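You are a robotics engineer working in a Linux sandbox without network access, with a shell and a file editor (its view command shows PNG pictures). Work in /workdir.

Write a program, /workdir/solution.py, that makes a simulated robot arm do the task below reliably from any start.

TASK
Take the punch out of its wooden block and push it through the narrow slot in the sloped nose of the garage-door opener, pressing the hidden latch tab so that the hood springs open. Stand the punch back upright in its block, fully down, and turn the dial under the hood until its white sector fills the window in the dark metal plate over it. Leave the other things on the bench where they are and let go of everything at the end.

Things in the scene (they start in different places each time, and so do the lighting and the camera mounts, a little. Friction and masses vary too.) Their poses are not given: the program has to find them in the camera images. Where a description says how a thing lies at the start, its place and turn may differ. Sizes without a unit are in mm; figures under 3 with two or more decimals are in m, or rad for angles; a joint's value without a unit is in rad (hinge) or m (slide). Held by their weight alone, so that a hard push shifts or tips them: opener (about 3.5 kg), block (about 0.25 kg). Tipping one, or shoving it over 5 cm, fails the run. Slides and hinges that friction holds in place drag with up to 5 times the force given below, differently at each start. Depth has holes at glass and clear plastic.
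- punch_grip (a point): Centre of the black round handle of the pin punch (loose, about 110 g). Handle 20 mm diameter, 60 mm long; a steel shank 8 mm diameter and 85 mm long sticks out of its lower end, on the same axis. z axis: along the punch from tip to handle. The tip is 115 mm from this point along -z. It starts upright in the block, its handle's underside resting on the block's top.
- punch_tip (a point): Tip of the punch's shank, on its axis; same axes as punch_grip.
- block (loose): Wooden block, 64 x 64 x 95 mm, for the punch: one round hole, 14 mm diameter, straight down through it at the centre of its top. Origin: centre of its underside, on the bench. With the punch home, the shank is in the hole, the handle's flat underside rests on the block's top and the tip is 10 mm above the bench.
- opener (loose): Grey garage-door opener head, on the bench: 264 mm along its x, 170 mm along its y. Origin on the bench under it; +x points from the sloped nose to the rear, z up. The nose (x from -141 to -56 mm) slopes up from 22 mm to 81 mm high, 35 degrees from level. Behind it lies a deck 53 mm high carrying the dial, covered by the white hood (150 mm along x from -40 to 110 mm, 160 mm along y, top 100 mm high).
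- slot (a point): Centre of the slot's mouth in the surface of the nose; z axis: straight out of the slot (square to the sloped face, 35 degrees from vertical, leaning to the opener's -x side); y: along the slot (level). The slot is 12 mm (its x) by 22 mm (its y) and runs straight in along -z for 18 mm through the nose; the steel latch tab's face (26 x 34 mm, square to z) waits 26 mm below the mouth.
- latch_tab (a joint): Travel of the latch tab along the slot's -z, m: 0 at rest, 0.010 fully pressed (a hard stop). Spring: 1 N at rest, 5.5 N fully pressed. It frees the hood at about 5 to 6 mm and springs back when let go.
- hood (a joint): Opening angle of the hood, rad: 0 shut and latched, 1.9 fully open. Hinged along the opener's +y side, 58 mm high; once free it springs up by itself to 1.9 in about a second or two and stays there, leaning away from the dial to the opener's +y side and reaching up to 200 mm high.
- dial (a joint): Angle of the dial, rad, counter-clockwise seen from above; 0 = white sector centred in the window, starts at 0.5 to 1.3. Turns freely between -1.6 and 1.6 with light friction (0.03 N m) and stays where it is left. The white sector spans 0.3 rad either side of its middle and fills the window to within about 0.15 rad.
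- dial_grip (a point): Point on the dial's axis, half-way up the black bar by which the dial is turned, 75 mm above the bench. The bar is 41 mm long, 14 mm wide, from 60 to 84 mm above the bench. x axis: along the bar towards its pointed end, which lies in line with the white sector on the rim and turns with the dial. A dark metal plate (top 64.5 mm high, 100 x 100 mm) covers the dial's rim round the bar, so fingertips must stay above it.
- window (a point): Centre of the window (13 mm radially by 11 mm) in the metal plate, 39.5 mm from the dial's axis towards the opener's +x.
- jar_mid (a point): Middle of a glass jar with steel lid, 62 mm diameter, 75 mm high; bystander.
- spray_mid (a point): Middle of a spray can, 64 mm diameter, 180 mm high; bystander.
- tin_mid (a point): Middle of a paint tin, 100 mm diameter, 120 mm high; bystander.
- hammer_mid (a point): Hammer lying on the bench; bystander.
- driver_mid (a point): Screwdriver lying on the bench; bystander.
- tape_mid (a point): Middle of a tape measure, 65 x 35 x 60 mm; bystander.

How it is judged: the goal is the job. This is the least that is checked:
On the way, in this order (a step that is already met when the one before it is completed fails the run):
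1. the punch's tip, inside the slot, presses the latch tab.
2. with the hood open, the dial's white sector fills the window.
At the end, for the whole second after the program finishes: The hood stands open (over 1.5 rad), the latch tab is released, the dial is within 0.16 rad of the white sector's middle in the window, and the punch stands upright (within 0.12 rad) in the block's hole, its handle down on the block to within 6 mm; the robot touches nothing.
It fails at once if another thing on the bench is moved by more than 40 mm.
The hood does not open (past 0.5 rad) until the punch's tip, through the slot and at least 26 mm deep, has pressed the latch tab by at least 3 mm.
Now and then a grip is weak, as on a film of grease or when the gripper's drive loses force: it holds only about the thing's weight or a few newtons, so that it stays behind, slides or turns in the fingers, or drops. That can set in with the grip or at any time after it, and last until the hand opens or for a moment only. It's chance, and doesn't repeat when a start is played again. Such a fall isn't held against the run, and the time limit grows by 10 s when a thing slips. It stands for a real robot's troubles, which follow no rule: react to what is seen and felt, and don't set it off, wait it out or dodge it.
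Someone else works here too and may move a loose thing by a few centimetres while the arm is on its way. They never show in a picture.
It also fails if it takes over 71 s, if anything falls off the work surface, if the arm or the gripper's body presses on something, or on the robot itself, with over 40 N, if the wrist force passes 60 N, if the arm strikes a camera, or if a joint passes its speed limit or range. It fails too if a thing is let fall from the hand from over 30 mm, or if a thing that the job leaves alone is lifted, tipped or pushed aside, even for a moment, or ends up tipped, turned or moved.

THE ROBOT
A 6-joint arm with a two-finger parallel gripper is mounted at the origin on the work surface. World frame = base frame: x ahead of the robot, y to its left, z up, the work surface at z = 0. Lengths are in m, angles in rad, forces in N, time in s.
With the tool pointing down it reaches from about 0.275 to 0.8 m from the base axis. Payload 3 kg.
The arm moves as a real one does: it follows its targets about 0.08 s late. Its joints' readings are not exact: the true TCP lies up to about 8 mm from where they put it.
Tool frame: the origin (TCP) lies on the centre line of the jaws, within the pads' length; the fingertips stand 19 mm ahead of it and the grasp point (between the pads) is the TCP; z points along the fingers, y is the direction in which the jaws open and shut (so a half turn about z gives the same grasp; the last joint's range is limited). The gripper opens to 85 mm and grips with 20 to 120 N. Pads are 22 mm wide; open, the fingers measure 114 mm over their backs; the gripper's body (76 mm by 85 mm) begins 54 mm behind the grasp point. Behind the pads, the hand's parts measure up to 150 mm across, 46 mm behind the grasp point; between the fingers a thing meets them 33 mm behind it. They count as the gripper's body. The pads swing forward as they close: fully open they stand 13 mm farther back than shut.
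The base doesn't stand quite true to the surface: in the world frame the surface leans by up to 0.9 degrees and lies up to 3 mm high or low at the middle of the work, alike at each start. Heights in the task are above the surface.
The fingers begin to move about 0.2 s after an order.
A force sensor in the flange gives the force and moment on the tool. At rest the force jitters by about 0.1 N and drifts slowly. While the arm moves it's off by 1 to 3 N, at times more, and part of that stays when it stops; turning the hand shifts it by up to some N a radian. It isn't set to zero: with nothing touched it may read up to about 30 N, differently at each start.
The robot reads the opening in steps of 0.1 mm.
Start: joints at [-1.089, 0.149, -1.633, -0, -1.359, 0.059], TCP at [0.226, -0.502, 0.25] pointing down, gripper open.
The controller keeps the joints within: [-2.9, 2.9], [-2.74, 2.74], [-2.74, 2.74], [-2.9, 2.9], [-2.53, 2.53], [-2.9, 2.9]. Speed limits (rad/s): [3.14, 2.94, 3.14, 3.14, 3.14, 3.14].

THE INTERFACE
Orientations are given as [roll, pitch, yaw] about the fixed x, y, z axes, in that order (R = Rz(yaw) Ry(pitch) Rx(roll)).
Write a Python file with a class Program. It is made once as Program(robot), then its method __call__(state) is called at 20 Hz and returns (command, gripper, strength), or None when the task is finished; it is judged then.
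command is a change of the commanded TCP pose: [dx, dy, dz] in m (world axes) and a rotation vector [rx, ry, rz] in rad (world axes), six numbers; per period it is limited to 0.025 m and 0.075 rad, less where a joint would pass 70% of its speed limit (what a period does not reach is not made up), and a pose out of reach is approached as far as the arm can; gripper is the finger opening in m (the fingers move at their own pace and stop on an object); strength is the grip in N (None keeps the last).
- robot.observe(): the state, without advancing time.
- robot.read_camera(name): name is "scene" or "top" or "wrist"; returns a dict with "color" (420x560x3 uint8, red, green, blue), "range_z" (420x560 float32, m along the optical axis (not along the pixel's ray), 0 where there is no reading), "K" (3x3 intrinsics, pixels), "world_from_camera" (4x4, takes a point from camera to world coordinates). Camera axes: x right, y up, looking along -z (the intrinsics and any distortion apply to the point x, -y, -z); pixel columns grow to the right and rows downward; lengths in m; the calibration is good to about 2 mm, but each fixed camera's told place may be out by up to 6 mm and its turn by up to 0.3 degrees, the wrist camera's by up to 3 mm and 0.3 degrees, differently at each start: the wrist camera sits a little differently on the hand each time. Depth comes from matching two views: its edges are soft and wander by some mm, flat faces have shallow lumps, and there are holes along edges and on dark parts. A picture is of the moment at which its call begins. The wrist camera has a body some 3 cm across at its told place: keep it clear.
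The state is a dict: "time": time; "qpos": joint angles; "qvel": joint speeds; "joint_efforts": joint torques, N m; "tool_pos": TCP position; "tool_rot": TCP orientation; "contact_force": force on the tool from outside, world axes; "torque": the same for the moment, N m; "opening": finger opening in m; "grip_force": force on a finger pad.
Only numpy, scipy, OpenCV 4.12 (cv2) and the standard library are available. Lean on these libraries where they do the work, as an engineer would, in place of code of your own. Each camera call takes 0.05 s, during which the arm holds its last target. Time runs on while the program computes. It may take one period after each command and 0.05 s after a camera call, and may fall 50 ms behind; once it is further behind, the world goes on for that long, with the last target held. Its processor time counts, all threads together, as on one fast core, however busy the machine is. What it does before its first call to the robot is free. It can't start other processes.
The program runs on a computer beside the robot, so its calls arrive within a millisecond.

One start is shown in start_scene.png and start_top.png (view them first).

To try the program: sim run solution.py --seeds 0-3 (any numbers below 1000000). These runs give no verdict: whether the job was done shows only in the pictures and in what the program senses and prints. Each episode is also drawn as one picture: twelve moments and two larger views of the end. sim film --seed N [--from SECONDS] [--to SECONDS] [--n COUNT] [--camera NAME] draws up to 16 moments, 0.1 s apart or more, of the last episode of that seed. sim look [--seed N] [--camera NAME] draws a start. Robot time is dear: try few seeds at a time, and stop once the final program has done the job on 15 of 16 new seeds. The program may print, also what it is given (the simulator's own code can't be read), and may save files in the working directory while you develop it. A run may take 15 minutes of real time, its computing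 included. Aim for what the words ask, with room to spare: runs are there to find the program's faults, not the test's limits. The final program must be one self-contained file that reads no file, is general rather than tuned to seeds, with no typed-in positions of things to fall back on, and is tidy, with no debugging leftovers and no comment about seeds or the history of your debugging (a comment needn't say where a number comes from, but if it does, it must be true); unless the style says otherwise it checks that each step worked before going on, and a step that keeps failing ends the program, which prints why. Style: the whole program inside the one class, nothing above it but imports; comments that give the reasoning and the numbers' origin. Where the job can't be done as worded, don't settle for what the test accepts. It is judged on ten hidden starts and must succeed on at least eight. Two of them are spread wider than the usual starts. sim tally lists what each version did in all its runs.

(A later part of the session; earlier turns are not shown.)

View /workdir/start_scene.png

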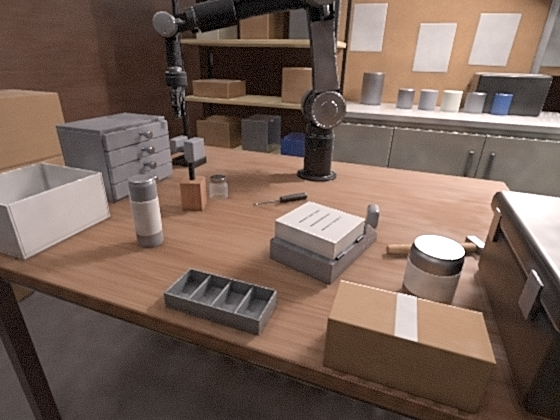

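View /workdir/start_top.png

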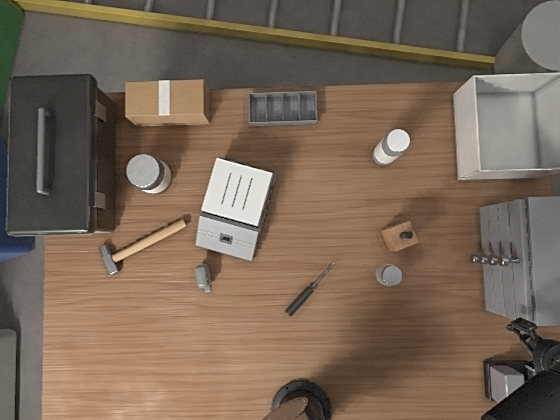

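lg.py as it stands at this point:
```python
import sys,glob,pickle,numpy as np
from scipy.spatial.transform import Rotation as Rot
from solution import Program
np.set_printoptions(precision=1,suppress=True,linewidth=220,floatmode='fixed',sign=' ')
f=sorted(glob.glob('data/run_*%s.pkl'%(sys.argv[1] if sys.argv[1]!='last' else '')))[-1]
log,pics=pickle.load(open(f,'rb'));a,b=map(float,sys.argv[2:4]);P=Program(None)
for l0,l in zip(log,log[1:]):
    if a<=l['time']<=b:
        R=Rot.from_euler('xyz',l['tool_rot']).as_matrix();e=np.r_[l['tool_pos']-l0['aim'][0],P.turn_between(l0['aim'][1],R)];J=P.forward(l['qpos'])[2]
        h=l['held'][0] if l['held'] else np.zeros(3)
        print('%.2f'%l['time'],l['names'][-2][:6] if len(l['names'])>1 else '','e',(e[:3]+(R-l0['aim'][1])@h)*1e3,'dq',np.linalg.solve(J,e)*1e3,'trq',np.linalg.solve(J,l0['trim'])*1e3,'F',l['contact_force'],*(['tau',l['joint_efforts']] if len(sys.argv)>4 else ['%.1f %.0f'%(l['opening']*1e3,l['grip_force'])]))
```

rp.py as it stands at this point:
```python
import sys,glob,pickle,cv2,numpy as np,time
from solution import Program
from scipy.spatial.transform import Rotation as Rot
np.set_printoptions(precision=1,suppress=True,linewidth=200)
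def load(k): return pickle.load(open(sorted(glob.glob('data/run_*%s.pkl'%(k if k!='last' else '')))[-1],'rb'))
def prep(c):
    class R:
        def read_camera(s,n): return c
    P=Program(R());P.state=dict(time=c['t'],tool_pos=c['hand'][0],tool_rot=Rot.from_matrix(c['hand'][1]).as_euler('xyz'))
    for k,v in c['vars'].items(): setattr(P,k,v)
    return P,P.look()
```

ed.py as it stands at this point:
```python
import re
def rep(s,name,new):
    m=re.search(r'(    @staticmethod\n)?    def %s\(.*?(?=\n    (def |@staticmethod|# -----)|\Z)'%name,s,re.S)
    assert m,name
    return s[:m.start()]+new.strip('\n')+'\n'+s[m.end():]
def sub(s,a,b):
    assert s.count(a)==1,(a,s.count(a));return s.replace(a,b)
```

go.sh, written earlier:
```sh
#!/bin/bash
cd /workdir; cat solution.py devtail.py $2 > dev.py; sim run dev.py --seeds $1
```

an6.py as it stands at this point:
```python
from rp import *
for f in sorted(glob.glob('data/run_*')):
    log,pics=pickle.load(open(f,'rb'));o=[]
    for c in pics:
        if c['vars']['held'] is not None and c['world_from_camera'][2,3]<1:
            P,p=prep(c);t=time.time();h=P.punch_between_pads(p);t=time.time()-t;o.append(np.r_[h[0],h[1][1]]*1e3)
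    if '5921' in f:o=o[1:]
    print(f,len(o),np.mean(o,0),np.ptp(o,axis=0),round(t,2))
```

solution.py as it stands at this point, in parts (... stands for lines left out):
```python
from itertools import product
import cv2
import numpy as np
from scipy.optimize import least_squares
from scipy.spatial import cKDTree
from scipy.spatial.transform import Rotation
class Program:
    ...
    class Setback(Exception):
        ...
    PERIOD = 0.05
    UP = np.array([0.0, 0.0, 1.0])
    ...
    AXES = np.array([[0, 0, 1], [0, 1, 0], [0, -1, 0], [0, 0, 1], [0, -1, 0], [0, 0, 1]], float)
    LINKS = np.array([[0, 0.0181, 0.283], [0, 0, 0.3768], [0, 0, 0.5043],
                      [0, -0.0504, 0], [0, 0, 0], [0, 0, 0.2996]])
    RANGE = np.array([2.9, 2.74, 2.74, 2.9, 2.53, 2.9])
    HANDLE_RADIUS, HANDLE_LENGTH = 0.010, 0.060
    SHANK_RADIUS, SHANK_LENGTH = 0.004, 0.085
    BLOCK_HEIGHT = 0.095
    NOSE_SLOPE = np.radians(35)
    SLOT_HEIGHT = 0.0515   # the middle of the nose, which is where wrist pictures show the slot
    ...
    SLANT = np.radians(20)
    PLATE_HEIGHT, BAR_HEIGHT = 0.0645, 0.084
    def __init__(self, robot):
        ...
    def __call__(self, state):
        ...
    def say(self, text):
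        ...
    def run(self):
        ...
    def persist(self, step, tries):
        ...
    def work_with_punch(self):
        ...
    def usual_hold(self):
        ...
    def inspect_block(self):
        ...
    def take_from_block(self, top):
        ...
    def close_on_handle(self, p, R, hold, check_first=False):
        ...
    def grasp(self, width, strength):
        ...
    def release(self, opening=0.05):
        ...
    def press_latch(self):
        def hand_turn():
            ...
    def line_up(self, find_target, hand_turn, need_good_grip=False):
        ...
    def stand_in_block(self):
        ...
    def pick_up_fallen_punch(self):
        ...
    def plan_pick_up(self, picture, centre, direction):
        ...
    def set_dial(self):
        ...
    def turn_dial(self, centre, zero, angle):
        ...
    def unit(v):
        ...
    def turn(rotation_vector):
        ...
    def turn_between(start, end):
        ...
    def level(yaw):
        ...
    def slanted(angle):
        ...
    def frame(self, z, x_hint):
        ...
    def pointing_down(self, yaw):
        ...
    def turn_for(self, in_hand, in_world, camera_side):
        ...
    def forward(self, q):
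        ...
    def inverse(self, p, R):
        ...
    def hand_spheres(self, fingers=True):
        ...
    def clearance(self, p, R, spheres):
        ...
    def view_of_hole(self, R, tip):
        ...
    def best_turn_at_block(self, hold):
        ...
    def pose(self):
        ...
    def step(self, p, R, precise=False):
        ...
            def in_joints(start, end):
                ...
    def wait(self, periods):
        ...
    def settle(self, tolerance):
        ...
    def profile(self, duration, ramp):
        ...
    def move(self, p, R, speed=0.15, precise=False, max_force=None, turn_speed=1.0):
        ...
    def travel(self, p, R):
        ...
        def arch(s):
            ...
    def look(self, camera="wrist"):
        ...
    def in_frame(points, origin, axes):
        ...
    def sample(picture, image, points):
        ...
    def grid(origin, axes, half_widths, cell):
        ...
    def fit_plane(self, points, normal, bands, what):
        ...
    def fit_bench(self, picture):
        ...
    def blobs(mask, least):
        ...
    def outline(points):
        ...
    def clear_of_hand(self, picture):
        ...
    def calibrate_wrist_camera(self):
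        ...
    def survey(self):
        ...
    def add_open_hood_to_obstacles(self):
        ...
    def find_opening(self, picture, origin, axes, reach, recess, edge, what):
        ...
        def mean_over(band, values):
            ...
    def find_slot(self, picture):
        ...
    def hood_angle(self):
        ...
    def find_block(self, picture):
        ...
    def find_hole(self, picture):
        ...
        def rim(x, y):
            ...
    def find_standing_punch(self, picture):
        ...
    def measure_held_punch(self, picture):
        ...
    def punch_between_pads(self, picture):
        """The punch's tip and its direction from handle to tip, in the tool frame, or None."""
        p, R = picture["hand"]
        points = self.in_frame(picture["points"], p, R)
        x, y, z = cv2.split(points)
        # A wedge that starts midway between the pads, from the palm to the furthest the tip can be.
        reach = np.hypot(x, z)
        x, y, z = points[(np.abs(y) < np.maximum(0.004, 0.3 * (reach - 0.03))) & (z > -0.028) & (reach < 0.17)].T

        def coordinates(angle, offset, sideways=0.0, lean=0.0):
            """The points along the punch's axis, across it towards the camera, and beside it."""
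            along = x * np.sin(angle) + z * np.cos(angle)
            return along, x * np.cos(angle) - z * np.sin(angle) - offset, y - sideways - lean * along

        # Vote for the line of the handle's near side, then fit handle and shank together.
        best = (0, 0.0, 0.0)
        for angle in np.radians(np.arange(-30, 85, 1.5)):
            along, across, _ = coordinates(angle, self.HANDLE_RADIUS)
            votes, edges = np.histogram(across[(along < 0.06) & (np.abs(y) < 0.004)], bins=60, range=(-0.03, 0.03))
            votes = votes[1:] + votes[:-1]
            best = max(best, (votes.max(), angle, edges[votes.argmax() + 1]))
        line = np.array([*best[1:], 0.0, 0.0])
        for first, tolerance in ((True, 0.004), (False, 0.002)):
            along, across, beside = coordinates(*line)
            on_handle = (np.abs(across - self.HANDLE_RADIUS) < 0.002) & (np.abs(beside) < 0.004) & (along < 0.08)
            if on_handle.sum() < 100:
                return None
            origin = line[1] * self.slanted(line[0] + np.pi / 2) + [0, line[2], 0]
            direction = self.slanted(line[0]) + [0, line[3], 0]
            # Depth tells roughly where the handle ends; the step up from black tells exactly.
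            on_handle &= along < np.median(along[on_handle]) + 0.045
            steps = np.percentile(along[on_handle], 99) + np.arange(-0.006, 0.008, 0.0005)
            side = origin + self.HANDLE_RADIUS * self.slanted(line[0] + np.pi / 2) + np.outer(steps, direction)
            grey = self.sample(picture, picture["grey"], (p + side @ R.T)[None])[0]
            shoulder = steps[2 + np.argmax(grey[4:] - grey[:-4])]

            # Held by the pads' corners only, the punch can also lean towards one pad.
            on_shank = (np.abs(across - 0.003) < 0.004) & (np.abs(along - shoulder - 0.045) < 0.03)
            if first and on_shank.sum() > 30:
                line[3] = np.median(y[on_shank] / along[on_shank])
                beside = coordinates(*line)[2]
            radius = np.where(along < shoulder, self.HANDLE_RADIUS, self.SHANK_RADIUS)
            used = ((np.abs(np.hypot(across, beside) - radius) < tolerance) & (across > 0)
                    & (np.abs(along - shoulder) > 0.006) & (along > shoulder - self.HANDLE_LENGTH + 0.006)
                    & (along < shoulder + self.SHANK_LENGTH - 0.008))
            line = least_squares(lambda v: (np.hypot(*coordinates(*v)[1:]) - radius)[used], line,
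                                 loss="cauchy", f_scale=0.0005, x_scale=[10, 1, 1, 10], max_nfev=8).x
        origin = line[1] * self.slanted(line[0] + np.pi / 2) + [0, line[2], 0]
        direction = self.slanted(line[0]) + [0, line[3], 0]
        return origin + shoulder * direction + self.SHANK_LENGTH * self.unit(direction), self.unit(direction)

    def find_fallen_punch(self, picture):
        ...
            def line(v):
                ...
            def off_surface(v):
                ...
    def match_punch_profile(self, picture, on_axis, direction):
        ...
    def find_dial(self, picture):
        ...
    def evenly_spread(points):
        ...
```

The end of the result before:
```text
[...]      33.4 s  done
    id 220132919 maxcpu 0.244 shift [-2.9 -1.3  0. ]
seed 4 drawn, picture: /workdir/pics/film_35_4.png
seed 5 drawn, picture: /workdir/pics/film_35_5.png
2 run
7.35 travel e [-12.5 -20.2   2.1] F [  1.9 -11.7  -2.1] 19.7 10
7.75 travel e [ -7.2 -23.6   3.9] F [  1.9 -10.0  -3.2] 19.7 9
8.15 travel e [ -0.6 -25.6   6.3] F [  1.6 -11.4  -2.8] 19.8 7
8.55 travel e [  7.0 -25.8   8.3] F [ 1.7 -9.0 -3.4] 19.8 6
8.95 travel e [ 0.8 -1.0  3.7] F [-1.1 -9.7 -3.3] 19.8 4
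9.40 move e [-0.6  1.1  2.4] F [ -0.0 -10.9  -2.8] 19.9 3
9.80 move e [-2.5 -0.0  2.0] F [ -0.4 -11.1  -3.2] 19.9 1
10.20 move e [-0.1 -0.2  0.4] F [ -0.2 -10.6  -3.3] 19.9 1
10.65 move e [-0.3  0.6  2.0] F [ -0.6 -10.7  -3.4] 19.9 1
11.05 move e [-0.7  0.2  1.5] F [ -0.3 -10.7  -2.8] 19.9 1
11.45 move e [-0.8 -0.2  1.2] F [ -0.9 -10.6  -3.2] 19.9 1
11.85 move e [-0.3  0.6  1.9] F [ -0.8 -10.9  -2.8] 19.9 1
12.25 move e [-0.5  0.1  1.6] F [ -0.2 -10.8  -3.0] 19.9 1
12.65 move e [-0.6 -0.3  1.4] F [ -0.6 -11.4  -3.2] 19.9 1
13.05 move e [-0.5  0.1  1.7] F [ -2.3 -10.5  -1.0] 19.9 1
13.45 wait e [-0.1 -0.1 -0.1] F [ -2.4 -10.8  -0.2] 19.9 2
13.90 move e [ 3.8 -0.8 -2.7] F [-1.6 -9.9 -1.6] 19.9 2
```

```bash
cd /workdir; cat > f5.py <<'E'
_t=Program.take_from_block
def _take(s,top):
    if not hasattr(s,'once'): s.once=1;s.SLANT=np.radians(-15)
    try: yield from _t(s,top)
    finally: s.SLANT=np.radians(20)
Program.take_from_block=_take
E
./go.sh 1 f5.py
```

```text
seed 1: ran (38.95 s)
  peaks (forces smoothed over 0.04 s; joint_speed as a share of its limit): {'wrist_N': 24.65, 'joint_speed': 0.41}
  printed:
      1.9 s     #2 top [ 531.  -236.3  162.2] rel [ 0.3  0.4 59.7]
      3.0 s     #3 top [ 530.6 -235.7  162.2] rel [ 0.1  0.2 59.9]
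      4.7 s     #4 between [102.2   4.7   7.8]
      5.5 s  setback: the handle is not between the fingers
      6.8 s     #5 top [ 531.7 -236.4  162. ] rel [ 2.1  0.3 59.5]
      7.5 s     #6 top [ 531.1 -236.7  162.5] rel [ 0.7 -0.3 59.9]
      9.2 s     #7 between [ 39.1  -2.  109.4]
     12.1 s     #8 held [ 38.9  -0.9 109.8] 20.0
     12.1 s  punch taken
     14.1 s     #9 held [ 38.9  -0.7 109.6] 20.1
     14.1 s     slot [463.7 150.9  54.3] rel [-2.8  7.7 56. ]
     15.3 s     #10 held [ 38.8  -0.5 109.6] 20.0
     15.3 s     slot [463.7 150.9  54.6] rel [-0.3 -0.4 19.8]
     18.6 s     hood 2.00
     20.4 s     hood 2.00
     20.4 s     hood 2.00
     20.4 s     #14 held [ 38.3  -0.4 108.7] 20.0
     20.4 s  hood open
     22.4 s     #15 held [ 39.   -0.5 109.6] 20.1
     22.4 s     hole [ 530.8 -236.6  102.3] rel [ 0.2  1.1 49.2]
     23.5 s     #16 held [ 39.1  -0.6 109.8] 20.1
     23.5 s     hole [ 530.9 -236.4  102.4] rel [ 0.1 -0.1 19.8]
     28.8 s     #17 top [ 531.3 -236.6  162.1] rel [ 1.2 -0.2 59.7]
     28.8 s  punch home
     30.6 s     #18 dial [591.  185.7  68.9] zero 0.256 ang 0.902 False
     32.2 s     #19 dial [591.7 184.6  69.3] zero 0.254 ang 0.938 False
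     37.6 s     #20 dial [592.9 183.7  69. ] zero 0.255 ang -0.006 True
     37.6 s  dial set, -0.01 rad from the middle
     37.6 s  done
    id 220255807 maxcpu 0.322 shift [0.4 1.4 0. ]
seed 1 drawn, picture: /workdir/pics/film_36_1.png
1 run
```

```bash
cd /workdir; cat >> f5.py <<'E'
_c=Program.close_on_handle
Program.close_on_handle=lambda s,p,R,h,check_first=False:_c(s,p,R,h,check_first and s.SLANT>0)
_m=Program.measure_held_punch
def _mm(s,p):
    s.SLANT=np.radians(20);_m(s,p)
Program.measure_held_punch=_mm
E
./go.sh 1 f5.py
```

```text
seed 1: ran (39.9 s)
  peaks (forces smoothed over 0.04 s; joint_speed as a share of its limit): {'wrist_N': 24.6, 'joint_speed': 0.42}
  printed:
      1.9 s     #2 top [ 531.  -236.3  162.2] rel [ 0.3  0.4 59.7]
      3.0 s     #3 top [ 530.6 -235.7  162.2] rel [ 0.1  0.2 59.9]
      6.2 s  setback: the punch slipped out of the fingers
      7.5 s     #4 top [ 533.2 -237.3  162.2] rel [ 3.  -0.7 59.8]
      8.3 s     #5 top [ 533.8 -237.   162.4] rel [ 3.3 -0.4 59.8]
      9.9 s     #6 between [ 38.7   0.3 109.5]
     12.8 s     #7 held [ 38.8   0.  109.6] 20.1
     12.8 s  punch taken
     14.9 s     #8 held [ 38.9  -0.2 109.8] 20.2
     14.9 s     slot [463.6 150.9  54.3] rel [-3.1  8.1 55.7]
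     16.4 s     #9 held [ 38.8  -0.4 109.4] 20.2
     16.4 s     slot [463.8 150.9  54.6] rel [-0.5 -0.1 20.2]
     19.6 s     hood 2.01
     21.4 s     hood 2.01
     21.4 s     hood 2.00
     21.4 s     #13 held [ 38.4  -0.2 109.1] 20.1
     21.4 s  hood open
     23.5 s     #14 held [ 39.   -0.2 110.1] 20.1
     23.5 s     hole [ 530.7 -236.6  102.3] rel [ 0.2  0.7 49.1]
     24.6 s     #15 held [ 38.9   0.1 109.7] 20.1
     24.6 s     hole [ 530.8 -236.4  102.4] rel [-0.3 -0.4 20.3]
     29.8 s     #16 top [ 531.9 -236.   162. ] rel [ 1.7  0.3 59.5]
     29.8 s  punch home
     31.7 s     #17 dial [591.1 185.9  68.9] zero 0.255 ang 0.884 False
     33.2 s     #18 dial [591.5 184.9  69.3] zero 0.247 ang 0.936 False
     38.5 s     #19 dial [592.3 183.9  69. ] zero 0.244 ang 0.031 True
     38.5 s  dial set, +0.03 rad from the middle
     38.5 s  done
    id 220410374 maxcpu 0.317 shift [0.4 1.4 0. ]
seed 1 drawn, picture: /workdir/pics/film_37_1.png
1 run
```

```bash
cd /workdir; python3 lg.py last 4.8 6.3 | sed 's/dq.*F/F/' | awk 'NR%3==0'; ./go.sh 1 f5.py
```

```text
4.90 wait e [-0.2 -0.2 -0.5] F [ 1.7 -4.9 -2.1] 55.0 0
5.05 wait e [-0.2 -0.2 -0.5] F [ 1.7 -4.9 -2.3] 34.3 0
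5.20 wait e [-0.1 -0.2 -0.4] F [ 2.2 -4.2  4.4] 18.3 78
5.35 move e [-0.3 -0.3 -0.6] F [ 2.1 -4.7 -1.4] 18.3 78
5.50 move e [-0.8 -0.1 -4.6] F [ 2.3 -5.5 -2.9] 19.8 6
5.65 move e [-1.0 -0.2 -6.0] F [ 2.0 -5.2 -4.2] 19.8 5
5.80 move e [-0.5  0.1 -4.7] F [ 2.0 -5.0 -3.6] 19.8 4
5.95 move e [ 0.3 -0.4 -3.9] F [ 1.2 -4.6 -3.9] 19.7 5
6.10 move e [ 0.0  0.1 -4.1] F [ 1.5 -4.7 -3.6] 19.4 5
6.25 travel e [ 0.2 -0.1 -3.8] F [ 1.7 -4.3 -2.5] 9.6 0
seed 1: ran (17.15 s)
  peaks (forces smoothed over 0.04 s; joint_speed as a share of its limit): {'wrist_N': 7.17, 'joint_speed': 0.38}
  printed:
      1.9 s     #2 top [ 531.  -236.3  162.2] rel [ 0.3  0.4 59.7]
      3.0 s     #3 top [ 530.6 -235.7  162.2] rel [ 0.1  0.2 59.9]
      7.5 s  the punch has shifted in the fingers
      7.5 s     #4 held [102.1  -7.3   6.8] 76.2
      7.5 s  punch taken
     10.2 s     #5 held [99.3  9.7 -2.8] 81.3
     10.2 s  setback: the block is not in view
     11.2 s     #6 held [102.3   1.    4.7] 77.4
     11.2 s  setback: the block is not in view
     12.1 s     #7 held [102.7   4.3   7. ] 76.2
     12.1 s  setback: the block is not in view
     12.9 s     #8 held [99.4 -0.5 -1.1] 80.3
     12.9 s  setback: the block is not in view
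     13.8 s     #9 held [97.  -7.8  0.5] 79.1
     13.8 s  setback: the block is not in view
     14.6 s     #10 held [ 94.6  15.6 -10.2] 85.4
     14.6 s  setback: the block is not in view
     15.8 s     #11 held [103.6  13.4   0.9] 79.6
     15.8 s  giving up: the block is not in view
    id 220599213 maxcpu 0.224 shift [0.4 1.4 0. ]
seed 1 drawn, picture: /workdir/pics/film_38_1.png
1 run
```

```bash
cd /workdir; python3 - <<'E'
from rp import *
log,pics=load('last');P,p=prep(pics[4]);q=P.in_frame(p['points'],*p['hand']);ok=abs(q[...,1])<.004
im=np.zeros((840,560,3),'u1')
for (x,y,z),g in zip(q[ok],p['grey'][ok]):
    if abs(x)<.1 and z<.15: cv2.circle(im,(int(280+x*4000),int(250+z*4000)),0,(255,255,255))
cv2.drawMarker(im,(280,250),(0,0,255))
cv2.imwrite('a.png',np.hstack([cv2.resize(p['color'][...,::-1],None,fx=2,fy=2),im]))
E
```

View /workdir/a.png

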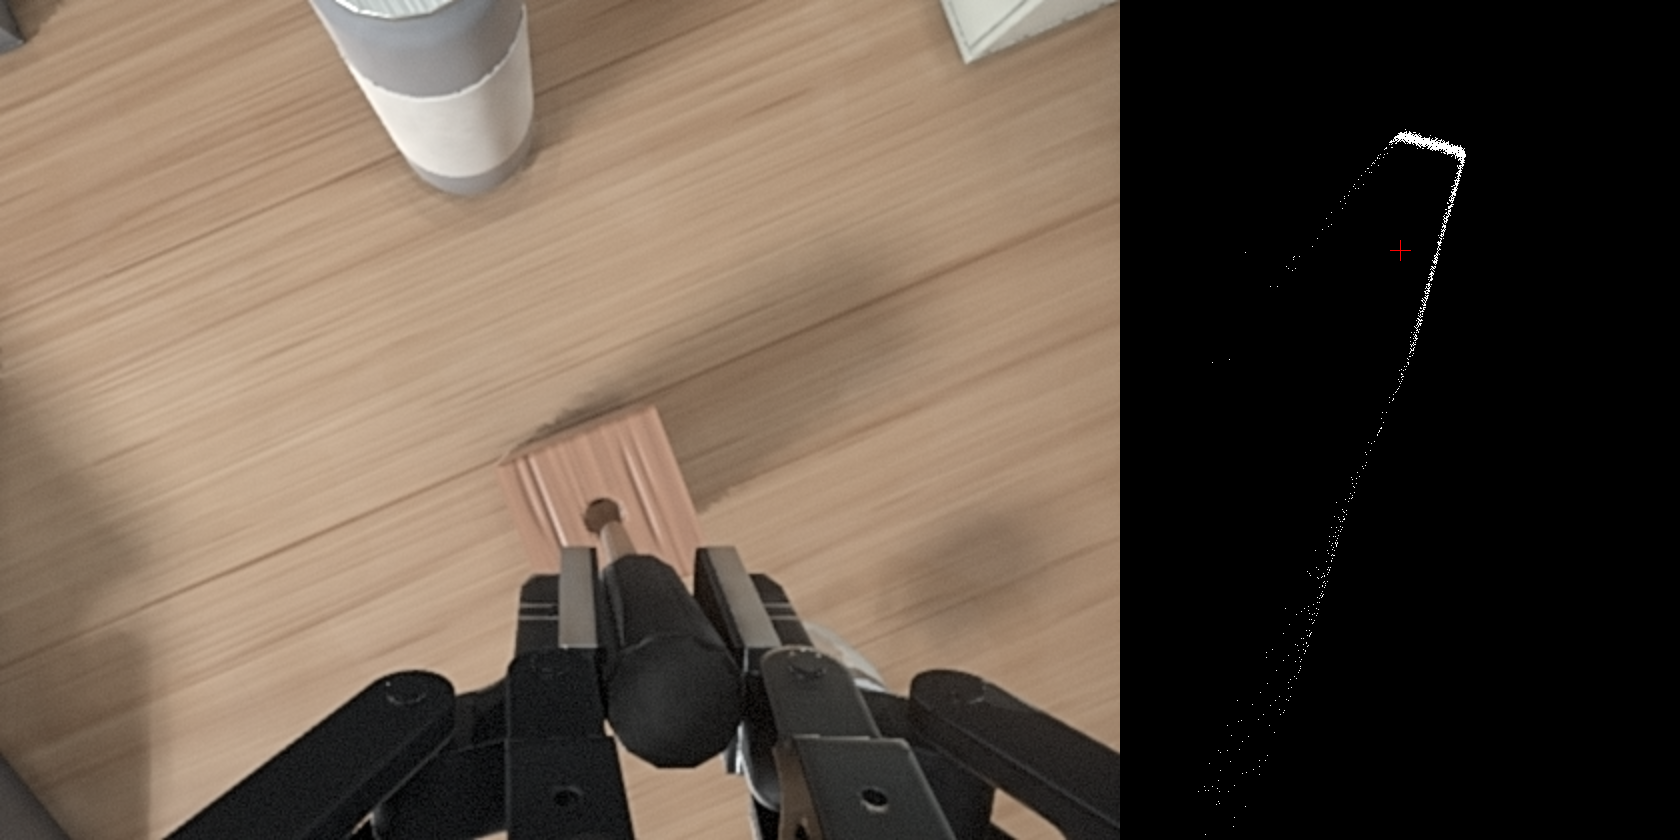

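```bash
cd /workdir; cat > e9.py <<'E'
from ed import *
s=open('solution.py').read()
s=sub(s,'''        # Vote for the line of the handle's near side, then fit handle and shank together.
''','''        # Vote for the line of the handle's near side, then fit handle and shank together. Each
        # square mm has one vote, or the handle's flat end, nearer the camera, could outvote its side.
        voters = np.flatnonzero(np.abs(y) < 0.004)
        voters = voters[np.unique(np.round(x[voters] / 0.001) + 1j * np.round(z[voters] / 0.001), return_index=True)[1]]
''')
s=sub(s,"np.histogram(across[(along < 0.06) & (np.abs(y) < 0.004)], bins","np.histogram(across[voters][along[voters] < 0.06], bins")
open('solution.py','w').write(s)
E
python3 e9.py;  awk 'length>120' solution.py; python3 an6.py; ./go.sh 1 f5.py
```

```text
data/run_217346132.pkl 26 [ 37.7  -0.7 113.9  -5.7] [1.1 0.9 0.6 9.6] 0.11
data/run_218121482.pkl 7 [ 39.2  -0.4 109.6  -2.6] [0.5 0.4 1.3 4.4] 0.13
data/run_218121634.pkl 6 [ 39.2  -0.2 109.7  -0.8] [0.3 0.6 0.9 5.5] 0.12
data/run_218388705.pkl 9 [ 39.   -0.2 109.6  -0.8] [0.7 0.7 0.9 8.2] 0.14
data/run_218388981.pkl 6 [ 39.3   0.3 109.8   1.2] [0.4 0.6 0.6 5.6] 0.12
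data/run_218389056.pkl 6 [ 39.6  -0.3 110.   -2.2] [0.3 0.3 0.8 4.3] 0.13
data/run_218389078.pkl 6 [ 39.4  -0.8 109.8  -8.2] [0.3 0.5 0.8 2.8] 0.13
data/run_218645656.pkl 1 [ 38.4  -0.  110.7   1.4] [0. 0. 0. 0.] 0.11
data/run_218895921.pkl 8 [ 98.6  20.9  66.6 175.6] [ 25.6  23.3  33.  144.8] 0.09
data/run_219171341.pkl 10 [ 47.    0.1 107.3  -0.2] [27.   0.6 10.1  3.8] 0.11
seed 1: ran (48.45 s)
  peaks (forces smoothed over 0.04 s; joint_speed as a share of its limit): {'wrist_N': 15.31, 'joint_speed': 0.38}
  printed:
      1.9 s     #2 top [ 531.  -236.3  162.2] rel [ 0.3  0.4 59.7]
      3.0 s     #3 top [ 530.6 -235.7  162.2] rel [ 0.1  0.2 59.9]
      7.5 s  the punch has shifted in the fingers
      7.5 s     #4 held [-30.3   0.7 112. ] -14.9
      7.5 s  punch taken
      8.6 s     #5 held [-30.2   0.5 111.4] -15.0
      8.6 s     hole [ 530.5 -235.6  101.7] rel [-67.5  30.6  54.9]
     15.7 s  setback: the punch went back into the block for a fresh grip
     15.7 s     #6 top [ 530.9 -235.2  162. ] rel [ 0.6  0.4 59.9]
     17.0 s     #7 top [ 531.3 -236.   162.4] rel [ 1.   0.6 59.8]
     18.6 s     #8 between [ 38.7  -1.  109.6]
     21.6 s     #9 held [ 40.   -0.5 111.7] 20.1
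     21.6 s  punch taken
     23.6 s     #10 held [ 39.8  -0.4 112. ] 20.0
     23.6 s     slot [463.7 150.9  54.3] rel [-3.1  7.6 55.7]
     24.8 s     #11 held [ 39.9   0.1 112. ] 20.1
     24.8 s     slot [463.5 150.9  54.4] rel [ 0.3 -0.9 19.8]
     28.1 s     hood 2.00
     29.8 s     hood 2.00
     29.8 s     hood 2.01
     29.8 s     #15 held [ 39.6  -0.7 111.3] 20.1
     29.8 s  hood open
     31.9 s     #16 held [ 39.9  -0.3 111.8] 20.1
     31.9 s     hole [ 530.7 -236.6  102.3] rel [-0.1  0.4 49.9]
     33.0 s     #17 held [ 40.   -0.5 112.1] 20.1
     33.0 s     hole [ 531.  -236.6  102.4] rel [-0.4 -0.1 19.8]
     38.2 s     #18 top [ 531.8 -237.   162.1] rel [ 1.6 -0.3 59.7]
     38.2 s  punch home
     40.1 s     #19 dial [591.  185.9  68.9] zero 0.257 ang 0.921 False
     41.7 s     #20 dial [591.6 184.9  69.3] zero 0.253 ang 0.932 False
     47.1 s     #21 dial [591.6 185.4  69. ] zero 0.257 ang 0.017 True
     47.1 s  dial set, +0.02 rad from the middle
     47.1 s  done
    id 220702438 maxcpu 0.316 shift [0.4 1.4 0. ]
seed 1 drawn, picture: /workdir/pics/film_39_1.png
1 run
Traceback (most recent call last):
  File "/workdir/an6.py", line 6, in <module>
    P,p=prep(c);t=time.time();h=P.punch_between_pads(p);t=time.time()-t;o.append(np.r_[h[0],h[1][1]]*1e3)
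                                                                                       ~^^^
TypeError: 'NoneType' object is not subscriptable
```

```bash
cd /workdir; cat > e10.py <<'E'
from ed import *
s=open('solution.py').read()
a=s.index("        # Vote for the line of the handle's");b=s.index("            votes = votes[1:]")
s=s[:a]+'''        # Vote for the axis, with the near side of the handle and, further out, of the shank; then fit
        # both. Each square mm has one vote, or the handle's flat end could outvote its side.
        voters = np.flatnonzero(np.abs(y) < np.maximum(0.004, 0.3 * (np.hypot(x, z) - 0.03)))
        voters = np.unique(np.round(x / 0.001) + 1j * np.round(z / 0.001), return_index=True)[1]
        best = (0, 0.0, 0.0)
        for angle in np.radians(np.arange(-30, 85, 1.5)):
            along, across, _ = (values[voters] for values in coordinates(angle, 0.0))
            offsets = np.r_[across[along < 0.055] - self.HANDLE_RADIUS,
                            across[(along > 0.055) & (along < 0.1)] - self.SHANK_RADIUS]
            votes, edges = np.histogram(offsets, bins=60, range=(-0.03, 0.03))
'''+s[b:]
s=sub(s,"        voters = np.flatnonzero(np.abs(y) < np.maximum(0.004, 0.3 * (np.hypot(x, z) - 0.03)))\n","")
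open('solution.py','w').write(s)
E
python3 e10.py; cat > an6.py <<'E'
from rp import *
for f in sorted(glob.glob('data/run_*')):
    log,pics=pickle.load(open(f,'rb'));o=[]
    for c in pics:
        if (c['vars']['held'] is not None or c['who']=='close_on_handle') and c['world_from_camera'][2,3]<1:
            P,p=prep(c);h=P.punch_between_pads(p)
            o.append('None' if h is None else ('c%.0f'%(1e3*np.linalg.norm(np.cross(*h))) if c['who']=='close_on_handle' else '%.0f,%.0f,%.0f'%tuple(h[0]*1e3)))
    print(f[-10:-4],*o[:12])
E
python3 an6.py
```

```text
346132 38,-0,114 38,-0,114 38,-1,114 38,-0,114 38,-1,114 38,-1,114 38,-1,114 38,-0,114 38,-1,114 38,-0,114 38,-1,114 38,-1,114
121482 39,-1,110 39,-0,109 39,-0,110 39,-1,110 39,-0,110 39,-0,110 39,-0,110
121634 39,0,110 39,-0,110 39,0,110 39,-0,109 39,-0,110 39,-0,110
388705 39,0,110 39,-0,110 39,-0,110 38,-0,109 39,-0,109 39,-0,110 39,0,109 39,-0,110 39,-0,110
388981 39,1,110 39,0,110 39,0,110 39,0,110 39,0,110 39,1,109
389056 40,-0,110 40,-0,110 40,-0,110 39,-0,109 40,-0,110 40,-0,110
389078 39,-1,110 39,-1,110 39,-1,110 39,-1,109 40,-1,110 39,-1,110
645656 c1 38,-0,111
895921 c1 39,0,110 84,11,47 88,12,49 89,12,49 88,12,49 88,12,49 89,12,49 89,12,49 89,12,49
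171341 c1 39,0,110 66,-0,101 66,-0,100 66,-0,100 c1 39,0,110 39,-0,110 39,0,110 39,0,110 39,0,110 39,0,110
171344 c1 39,-1,110 39,-1,110 39,-1,110 None 63,-5,101
546621 c1 39,-0,110 39,-1,110 39,-1,110 None 59,2,104 59,1,103 59,2,103
546622 c1 39,-0,110 39,-0,110 39,-0,110 39,-1,110
690148 c1 39,0,110 39,-0,110 38,0,110 38,0,109 38,-0,110 39,-0,110
690226 c1 39,0,110 39,-0,110 39,1,110 39,-0,109 39,0,110 39,0,110
690280 c1 39,-0,110 38,0,110 39,-0,110 38,0,110 39,-0,110 39,0,110
795180 c1 39,-0,110 39,-0,109 39,-0,110 38,-1,109 39,-0,110 39,-0,110
796205 c1 40,-0,110 39,-0,110 40,-0,110 39,-0,109 40,-1,110 40,-0,110
803756 c1 39,0,110 39,0,110 39,0,110 38,0,109 39,-0,110 39,-0,109
805943 c28 c30 38,1,110 38,0,110 38,1,110 38,1,109 38,1,110 38,0,110
132660 c1 39,-0,110 39,-0,110 39,-0,110 37,0,110 38,-0,110 38,-1,110
132919 c22 39,0,110 39,0,110 39,0,110 37,0,108 37,0,108 37,0,108
255807 c2 c1 39,-1,110 39,-1,110 39,-0,110 38,-0,109 39,-0,110 39,-1,110
410374 c1 39,0,110 39,-0,110 39,-0,109 38,-0,109 39,-0,110 39,0,110
599213 -30,1,112 -30,-1,110 -30,-1,110 -30,-0,110 -30,0,111 -30,0,110 -30,0,111 -30,-1,112
702438 -30,1,112 -30,0,111 c24 40,-0,112 40,-0,112 40,0,112 40,-1,111 40,-0,112 40,-0,112
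```

```bash
cd /workdir; python3 - <<'E'
from ed import *
s=open('solution.py').read()
s=sub(s,"            votes, edges = np.histogram(offsets, bins=60, range=(-0.03, 0.03))\n","            # The axis must cross the pads; further out, the block's side could pass for it.\n            votes, edges = np.histogram(offsets, bins=40, range=(-0.025, 0.015))\n")
open('solution.py','w').write(s)
E
python3 an6.py | cut -c1-70; awk 'length>120' solution.py; sed -n '/def calibrate_wrist/,/def find_slot/p' solution.py
```

```text
346132 38,-0,114 38,-0,114 38,-1,114 38,-0,114 38,-1,114 38,-1,114 38,
121482 39,-1,110 39,-0,109 39,-0,110 39,-1,110 39,-0,110 39,-0,110 39,
121634 39,0,110 39,-0,110 39,0,110 39,-0,109 39,-0,110 39,-0,110
388705 39,0,110 39,-0,110 39,-0,110 38,-0,109 39,-0,109 39,-0,110 39,0
388981 39,1,110 39,0,110 39,0,110 39,0,110 39,0,110 39,1,109
389056 40,-0,110 40,-0,110 40,-0,110 39,-0,109 40,-0,110 40,-0,110
389078 39,-1,110 39,-1,110 39,-1,110 39,-1,109 40,-1,110 39,-1,110
645656 c1 38,-0,111
895921 c1 39,0,110 84,11,47 88,12,49 89,12,49 88,12,49 88,12,49 89,12,
171341 c1 39,0,110 66,-0,101 66,-0,100 66,-0,100 c1 39,0,110 39,-0,110
171344 c1 39,-1,110 39,-1,110 39,-1,110 None 63,-5,101
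546621 c1 39,-0,110 39,-1,110 39,-1,110 None 59,2,104 59,1,103 59,2,10
546622 c1 39,-0,110 39,-0,110 39,-0,110 39,-1,110
690148 c1 39,0,110 39,-0,110 38,0,110 38,0,109 38,-0,110 39,-0,110
690226 c1 39,0,110 39,-0,110 39,1,110 39,-0,109 39,0,110 39,0,110
690280 c1 39,-0,110 38,0,110 39,-0,110 38,0,110 39,-0,110 39,0,110
795180 c1 39,-0,110 39,-0,109 39,-0,110 38,-1,109 39,-0,110 39,-0,110
796205 c1 40,-0,110 39,-0,110 40,-0,110 39,-0,109 40,-1,110 40,-0,110
803756 c1 39,0,110 39,0,110 39,0,110 38,0,109 39,-0,110 39,-0,109
805943 c1 c1 38,1,110 38,0,110 38,1,110 38,1,109 38,1,110 38,0,110
132660 c1 39,-0,110 39,-0,110 39,-0,110 37,0,110 38,-0,110 38,-1,110
132919 c1 39,0,110 39,0,110 39,0,110 37,0,108 37,0,108 37,0,108
255807 c2 c1 39,-1,110 39,-1,110 39,-0,110 38,-0,109 39,-0,110 39,-1,1
410374 c1 39,0,110 39,-0,110 39,-0,109 38,-0,109 39,-0,110 39,0,110
599213 -30,1,112 -30,-1,110 -30,-1,110 -30,-0,110 -30,0,111 -30,0,110 
702438 -30,1,112 -30,0,111 c2 40,-0,112 40,-0,112 40,0,112 40,-1,111 4
    def calibrate_wrist_camera(self):
        """The open pads show how far the camera sits from its told place, across the fingers."""
        picture = self.look()
        x, y, z = cv2.split(self.in_frame(picture["points"], *picture["hand"]))
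        half = self.state["opening"] / 2
        pads = (z > -0.022) & (z < -0.002)
        faces = [y[pads & (np.abs(x) < 0.006) & (np.abs(y - side * half) < 0.006)] for side in (-1, 1)]
        if min(map(len, faces)) > 50:
            middle = np.mean([np.median(face) for face in faces])
            flanks = pads & (np.abs(np.abs(y - middle) - half - 0.004) < 0.002) & (np.abs(x - 0.011) < 0.006)
            if flanks.sum() > 50:
                self.camera_shift = np.array([0.011 - np.median(x[flanks]), -middle, 0.0])

    def survey(self):
        """From the top camera: the slot and the block, roughly, and everything to keep clear of."""
        picture = self.look("top")
        origin, self.up = self.fit_bench(picture)
        points = picture["points"]
        # This camera's depth is off by several mm, so heights are taken from the bench as it sees it.
        points[..., 2] = self.in_frame(points, origin, self.frame(self.up, [1, 0, 0]))[..., 2]
        height = points[..., 2]
        saturation = cv2.cvtColor(picture["color"], cv2.COLOR_RGB2HSV)[..., 1]
        coarse = points[::2, ::2].reshape(-1, 3)
        coarse = coarse[coarse[:, 2] > -0.02]
        openers, blocks = [], []
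        for blob in self.blobs((height > 0.084) & (height < 0.112), 100):
            centre, sides, angle = self.outline(points[blob])
            if 0.135 < sides[0] and sides[1] < 0.2:
                # The hood is nearly square: the side with the nose's slope tells which way it faces.
                for yaw in angle + np.arange(4) * np.pi / 2:
                    ahead = self.level(yaw)
                    base = np.r_[centre, 0] - 0.035 * ahead
                    x, y, z = ((coarse - base) @ self.frame(self.UP, ahead)).T
                    nose = (x > -0.13) & (x < -0.065) & (np.abs(y) < 0.07)
                    if nose.any():
                        misfit = np.mean(np.abs(z[nose] - 0.022 - (x[nose] + 0.141) * np.tan(self.NOSE_SLOPE)))
                        openers.append((misfit, base, ahead))
            elif 0.045 < sides[0] and sides[1] < 0.09 and np.median(saturation[blob]) > 55:
                # Wood is the only coloured thing of this size and height.
                blocks.append((np.abs(sides - 0.064).sum(), centre))
        if not blocks or not openers:
            raise self.Setback("the top camera does not show both the opener and the block")
        _, base, ahead = min(openers, key=lambda found: found[0])
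        out = np.cos(self.NOSE_SLOPE) * self.UP - np.sin(self.NOSE_SLOPE) * ahead
        self.nose = self.frame(out, ahead)
        self.slot = base - 0.0985 * ahead + self.SLOT_HEIGHT * self.UP
        self.hole = np.r_[min(blocks, key=lambda found: found[0])[1], self.BLOCK_HEIGHT]

        # Obstacles are columns of points on a 10 mm grid, less the arm and the punch.
        hand = self.aim[0][:2]
        along = np.clip(coarse[:, :2] @ hand / (hand @ hand), 0, 1)
        arm = (np.linalg.norm(coarse[:, :2] - along[:, None] * hand, axis=1) < 0.13) & (coarse[:, 2] > 0.05)
        punch = (np.linalg.norm((coarse - self.hole)[:, :2], axis=1) < 0.045) & (coarse[:, 2] > 0.1)
        tops = coarse[(coarse[:, 2] > 0.012) & (coarse[:, 2] < 0.3) & ~arm & ~punch]
        cells = np.round(tops / 0.01).astype(int) + [200, 200, 0]
        heights = np.zeros((400, 400), int)
        np.maximum.at(heights, tuple(np.clip(cells[:, :2], 0, 399).T), cells[:, 2])
        raised = np.argwhere(heights)
        column, layer = np.nonzero(np.arange(1, 31) <= heights[tuple(raised.T)][:, None])
        self.obstacles = cKDTree(np.column_stack([raised[column] - 200, layer + 1]) * 0.01, balanced_tree=False)

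    def add_open_hood_to_obstacles(self):
        """The survey saw the hood shut; later moves must clear the place where it will stand."""
        axes = self.frame(self.UP, self.nose[:, 0])
        # Measured from the slot: the hood's length, from its hinge side outward, up to 200 mm high.
        hood = np.mgrid[0.06:0.21:0.015, 0.09:0.18:0.015, 0.0:0.16:0.015].reshape(3, -1).T
        self.obstacles = cKDTree(np.vstack([self.obstacles.data, self.slot + hood @ axes.T]), balanced_tree=False)

    def find_opening(self, picture, origin, axes, reach, recess, edge, what):
        """Middle of an opening in a plane, within reach (along x and y) of origin.

        recess and edge give the signed distance, for offsets x and y in the plane, from the
        opening's outline and from an outline that shows in colour. Depth finds the opening in any
        light, to about a mm. The colour edge then sharpens that; only its strength is used, since
        glare can turn dark metal bright. Pixels hidden by the punch or the fingers are left out.
        """
        height = self.in_frame(picture["points"], origin, axes)[..., 2]
        seen = (1 - cv2.dilate((height > 0.004).astype(np.float32), np.ones((5, 5)))) * np.isfinite(height)
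        sunken = np.clip(-np.nan_to_num(height) / 0.003, 0, 1)

        def mean_over(band, values):
            band = band.astype(np.float32)
            shown = cv2.matchTemplate(weight, band, cv2.TM_CCORR)
            total = cv2.matchTemplate(values * weight, band, cv2.TM_CCORR)
            return np.where(shown > 0.35 * band.sum(), total / np.maximum(shown, 1), np.nan)

        for cell, reach, fine in ((0.001, np.array(reach), False), (0.0002, np.full(2, 0.0016), True)):
            plane = self.grid(origin, axes, reach + 0.02, cell)
            x, y, _ = cv2.split(self.grid(np.zeros(3), np.eye(3), (0.02, 0.02), cell))
            weight, depth = self.sample(picture, seen, plane), self.sample(picture, sunken, plane)
            score = (mean_over(np.abs(recess(x, y) + 0.0015) < 0.0015, depth)
                     - mean_over(np.abs(recess(x, y) - 0.0015) < 0.0015, depth))
            if not np.any(score > 0.35):
                raise self.Setback(f"{what} is not in view")
            if fine:
                shade = np.log(self.sample(picture, picture["grey"], plane) + 10)
                change_per_mm = np.hypot(*np.gradient(shade, cell * 1000))
                score += 3 * np.nan_to_num(mean_over(np.abs(edge(x, y)) < 0.0003, np.minimum(change_per_mm, 0.5)))
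            row, column = np.unravel_index(np.nanargmax(score), score.shape)
            origin = plane[row + len(x) // 2, column + len(x) // 2]
        return origin

    def find_slot(self, picture):
```

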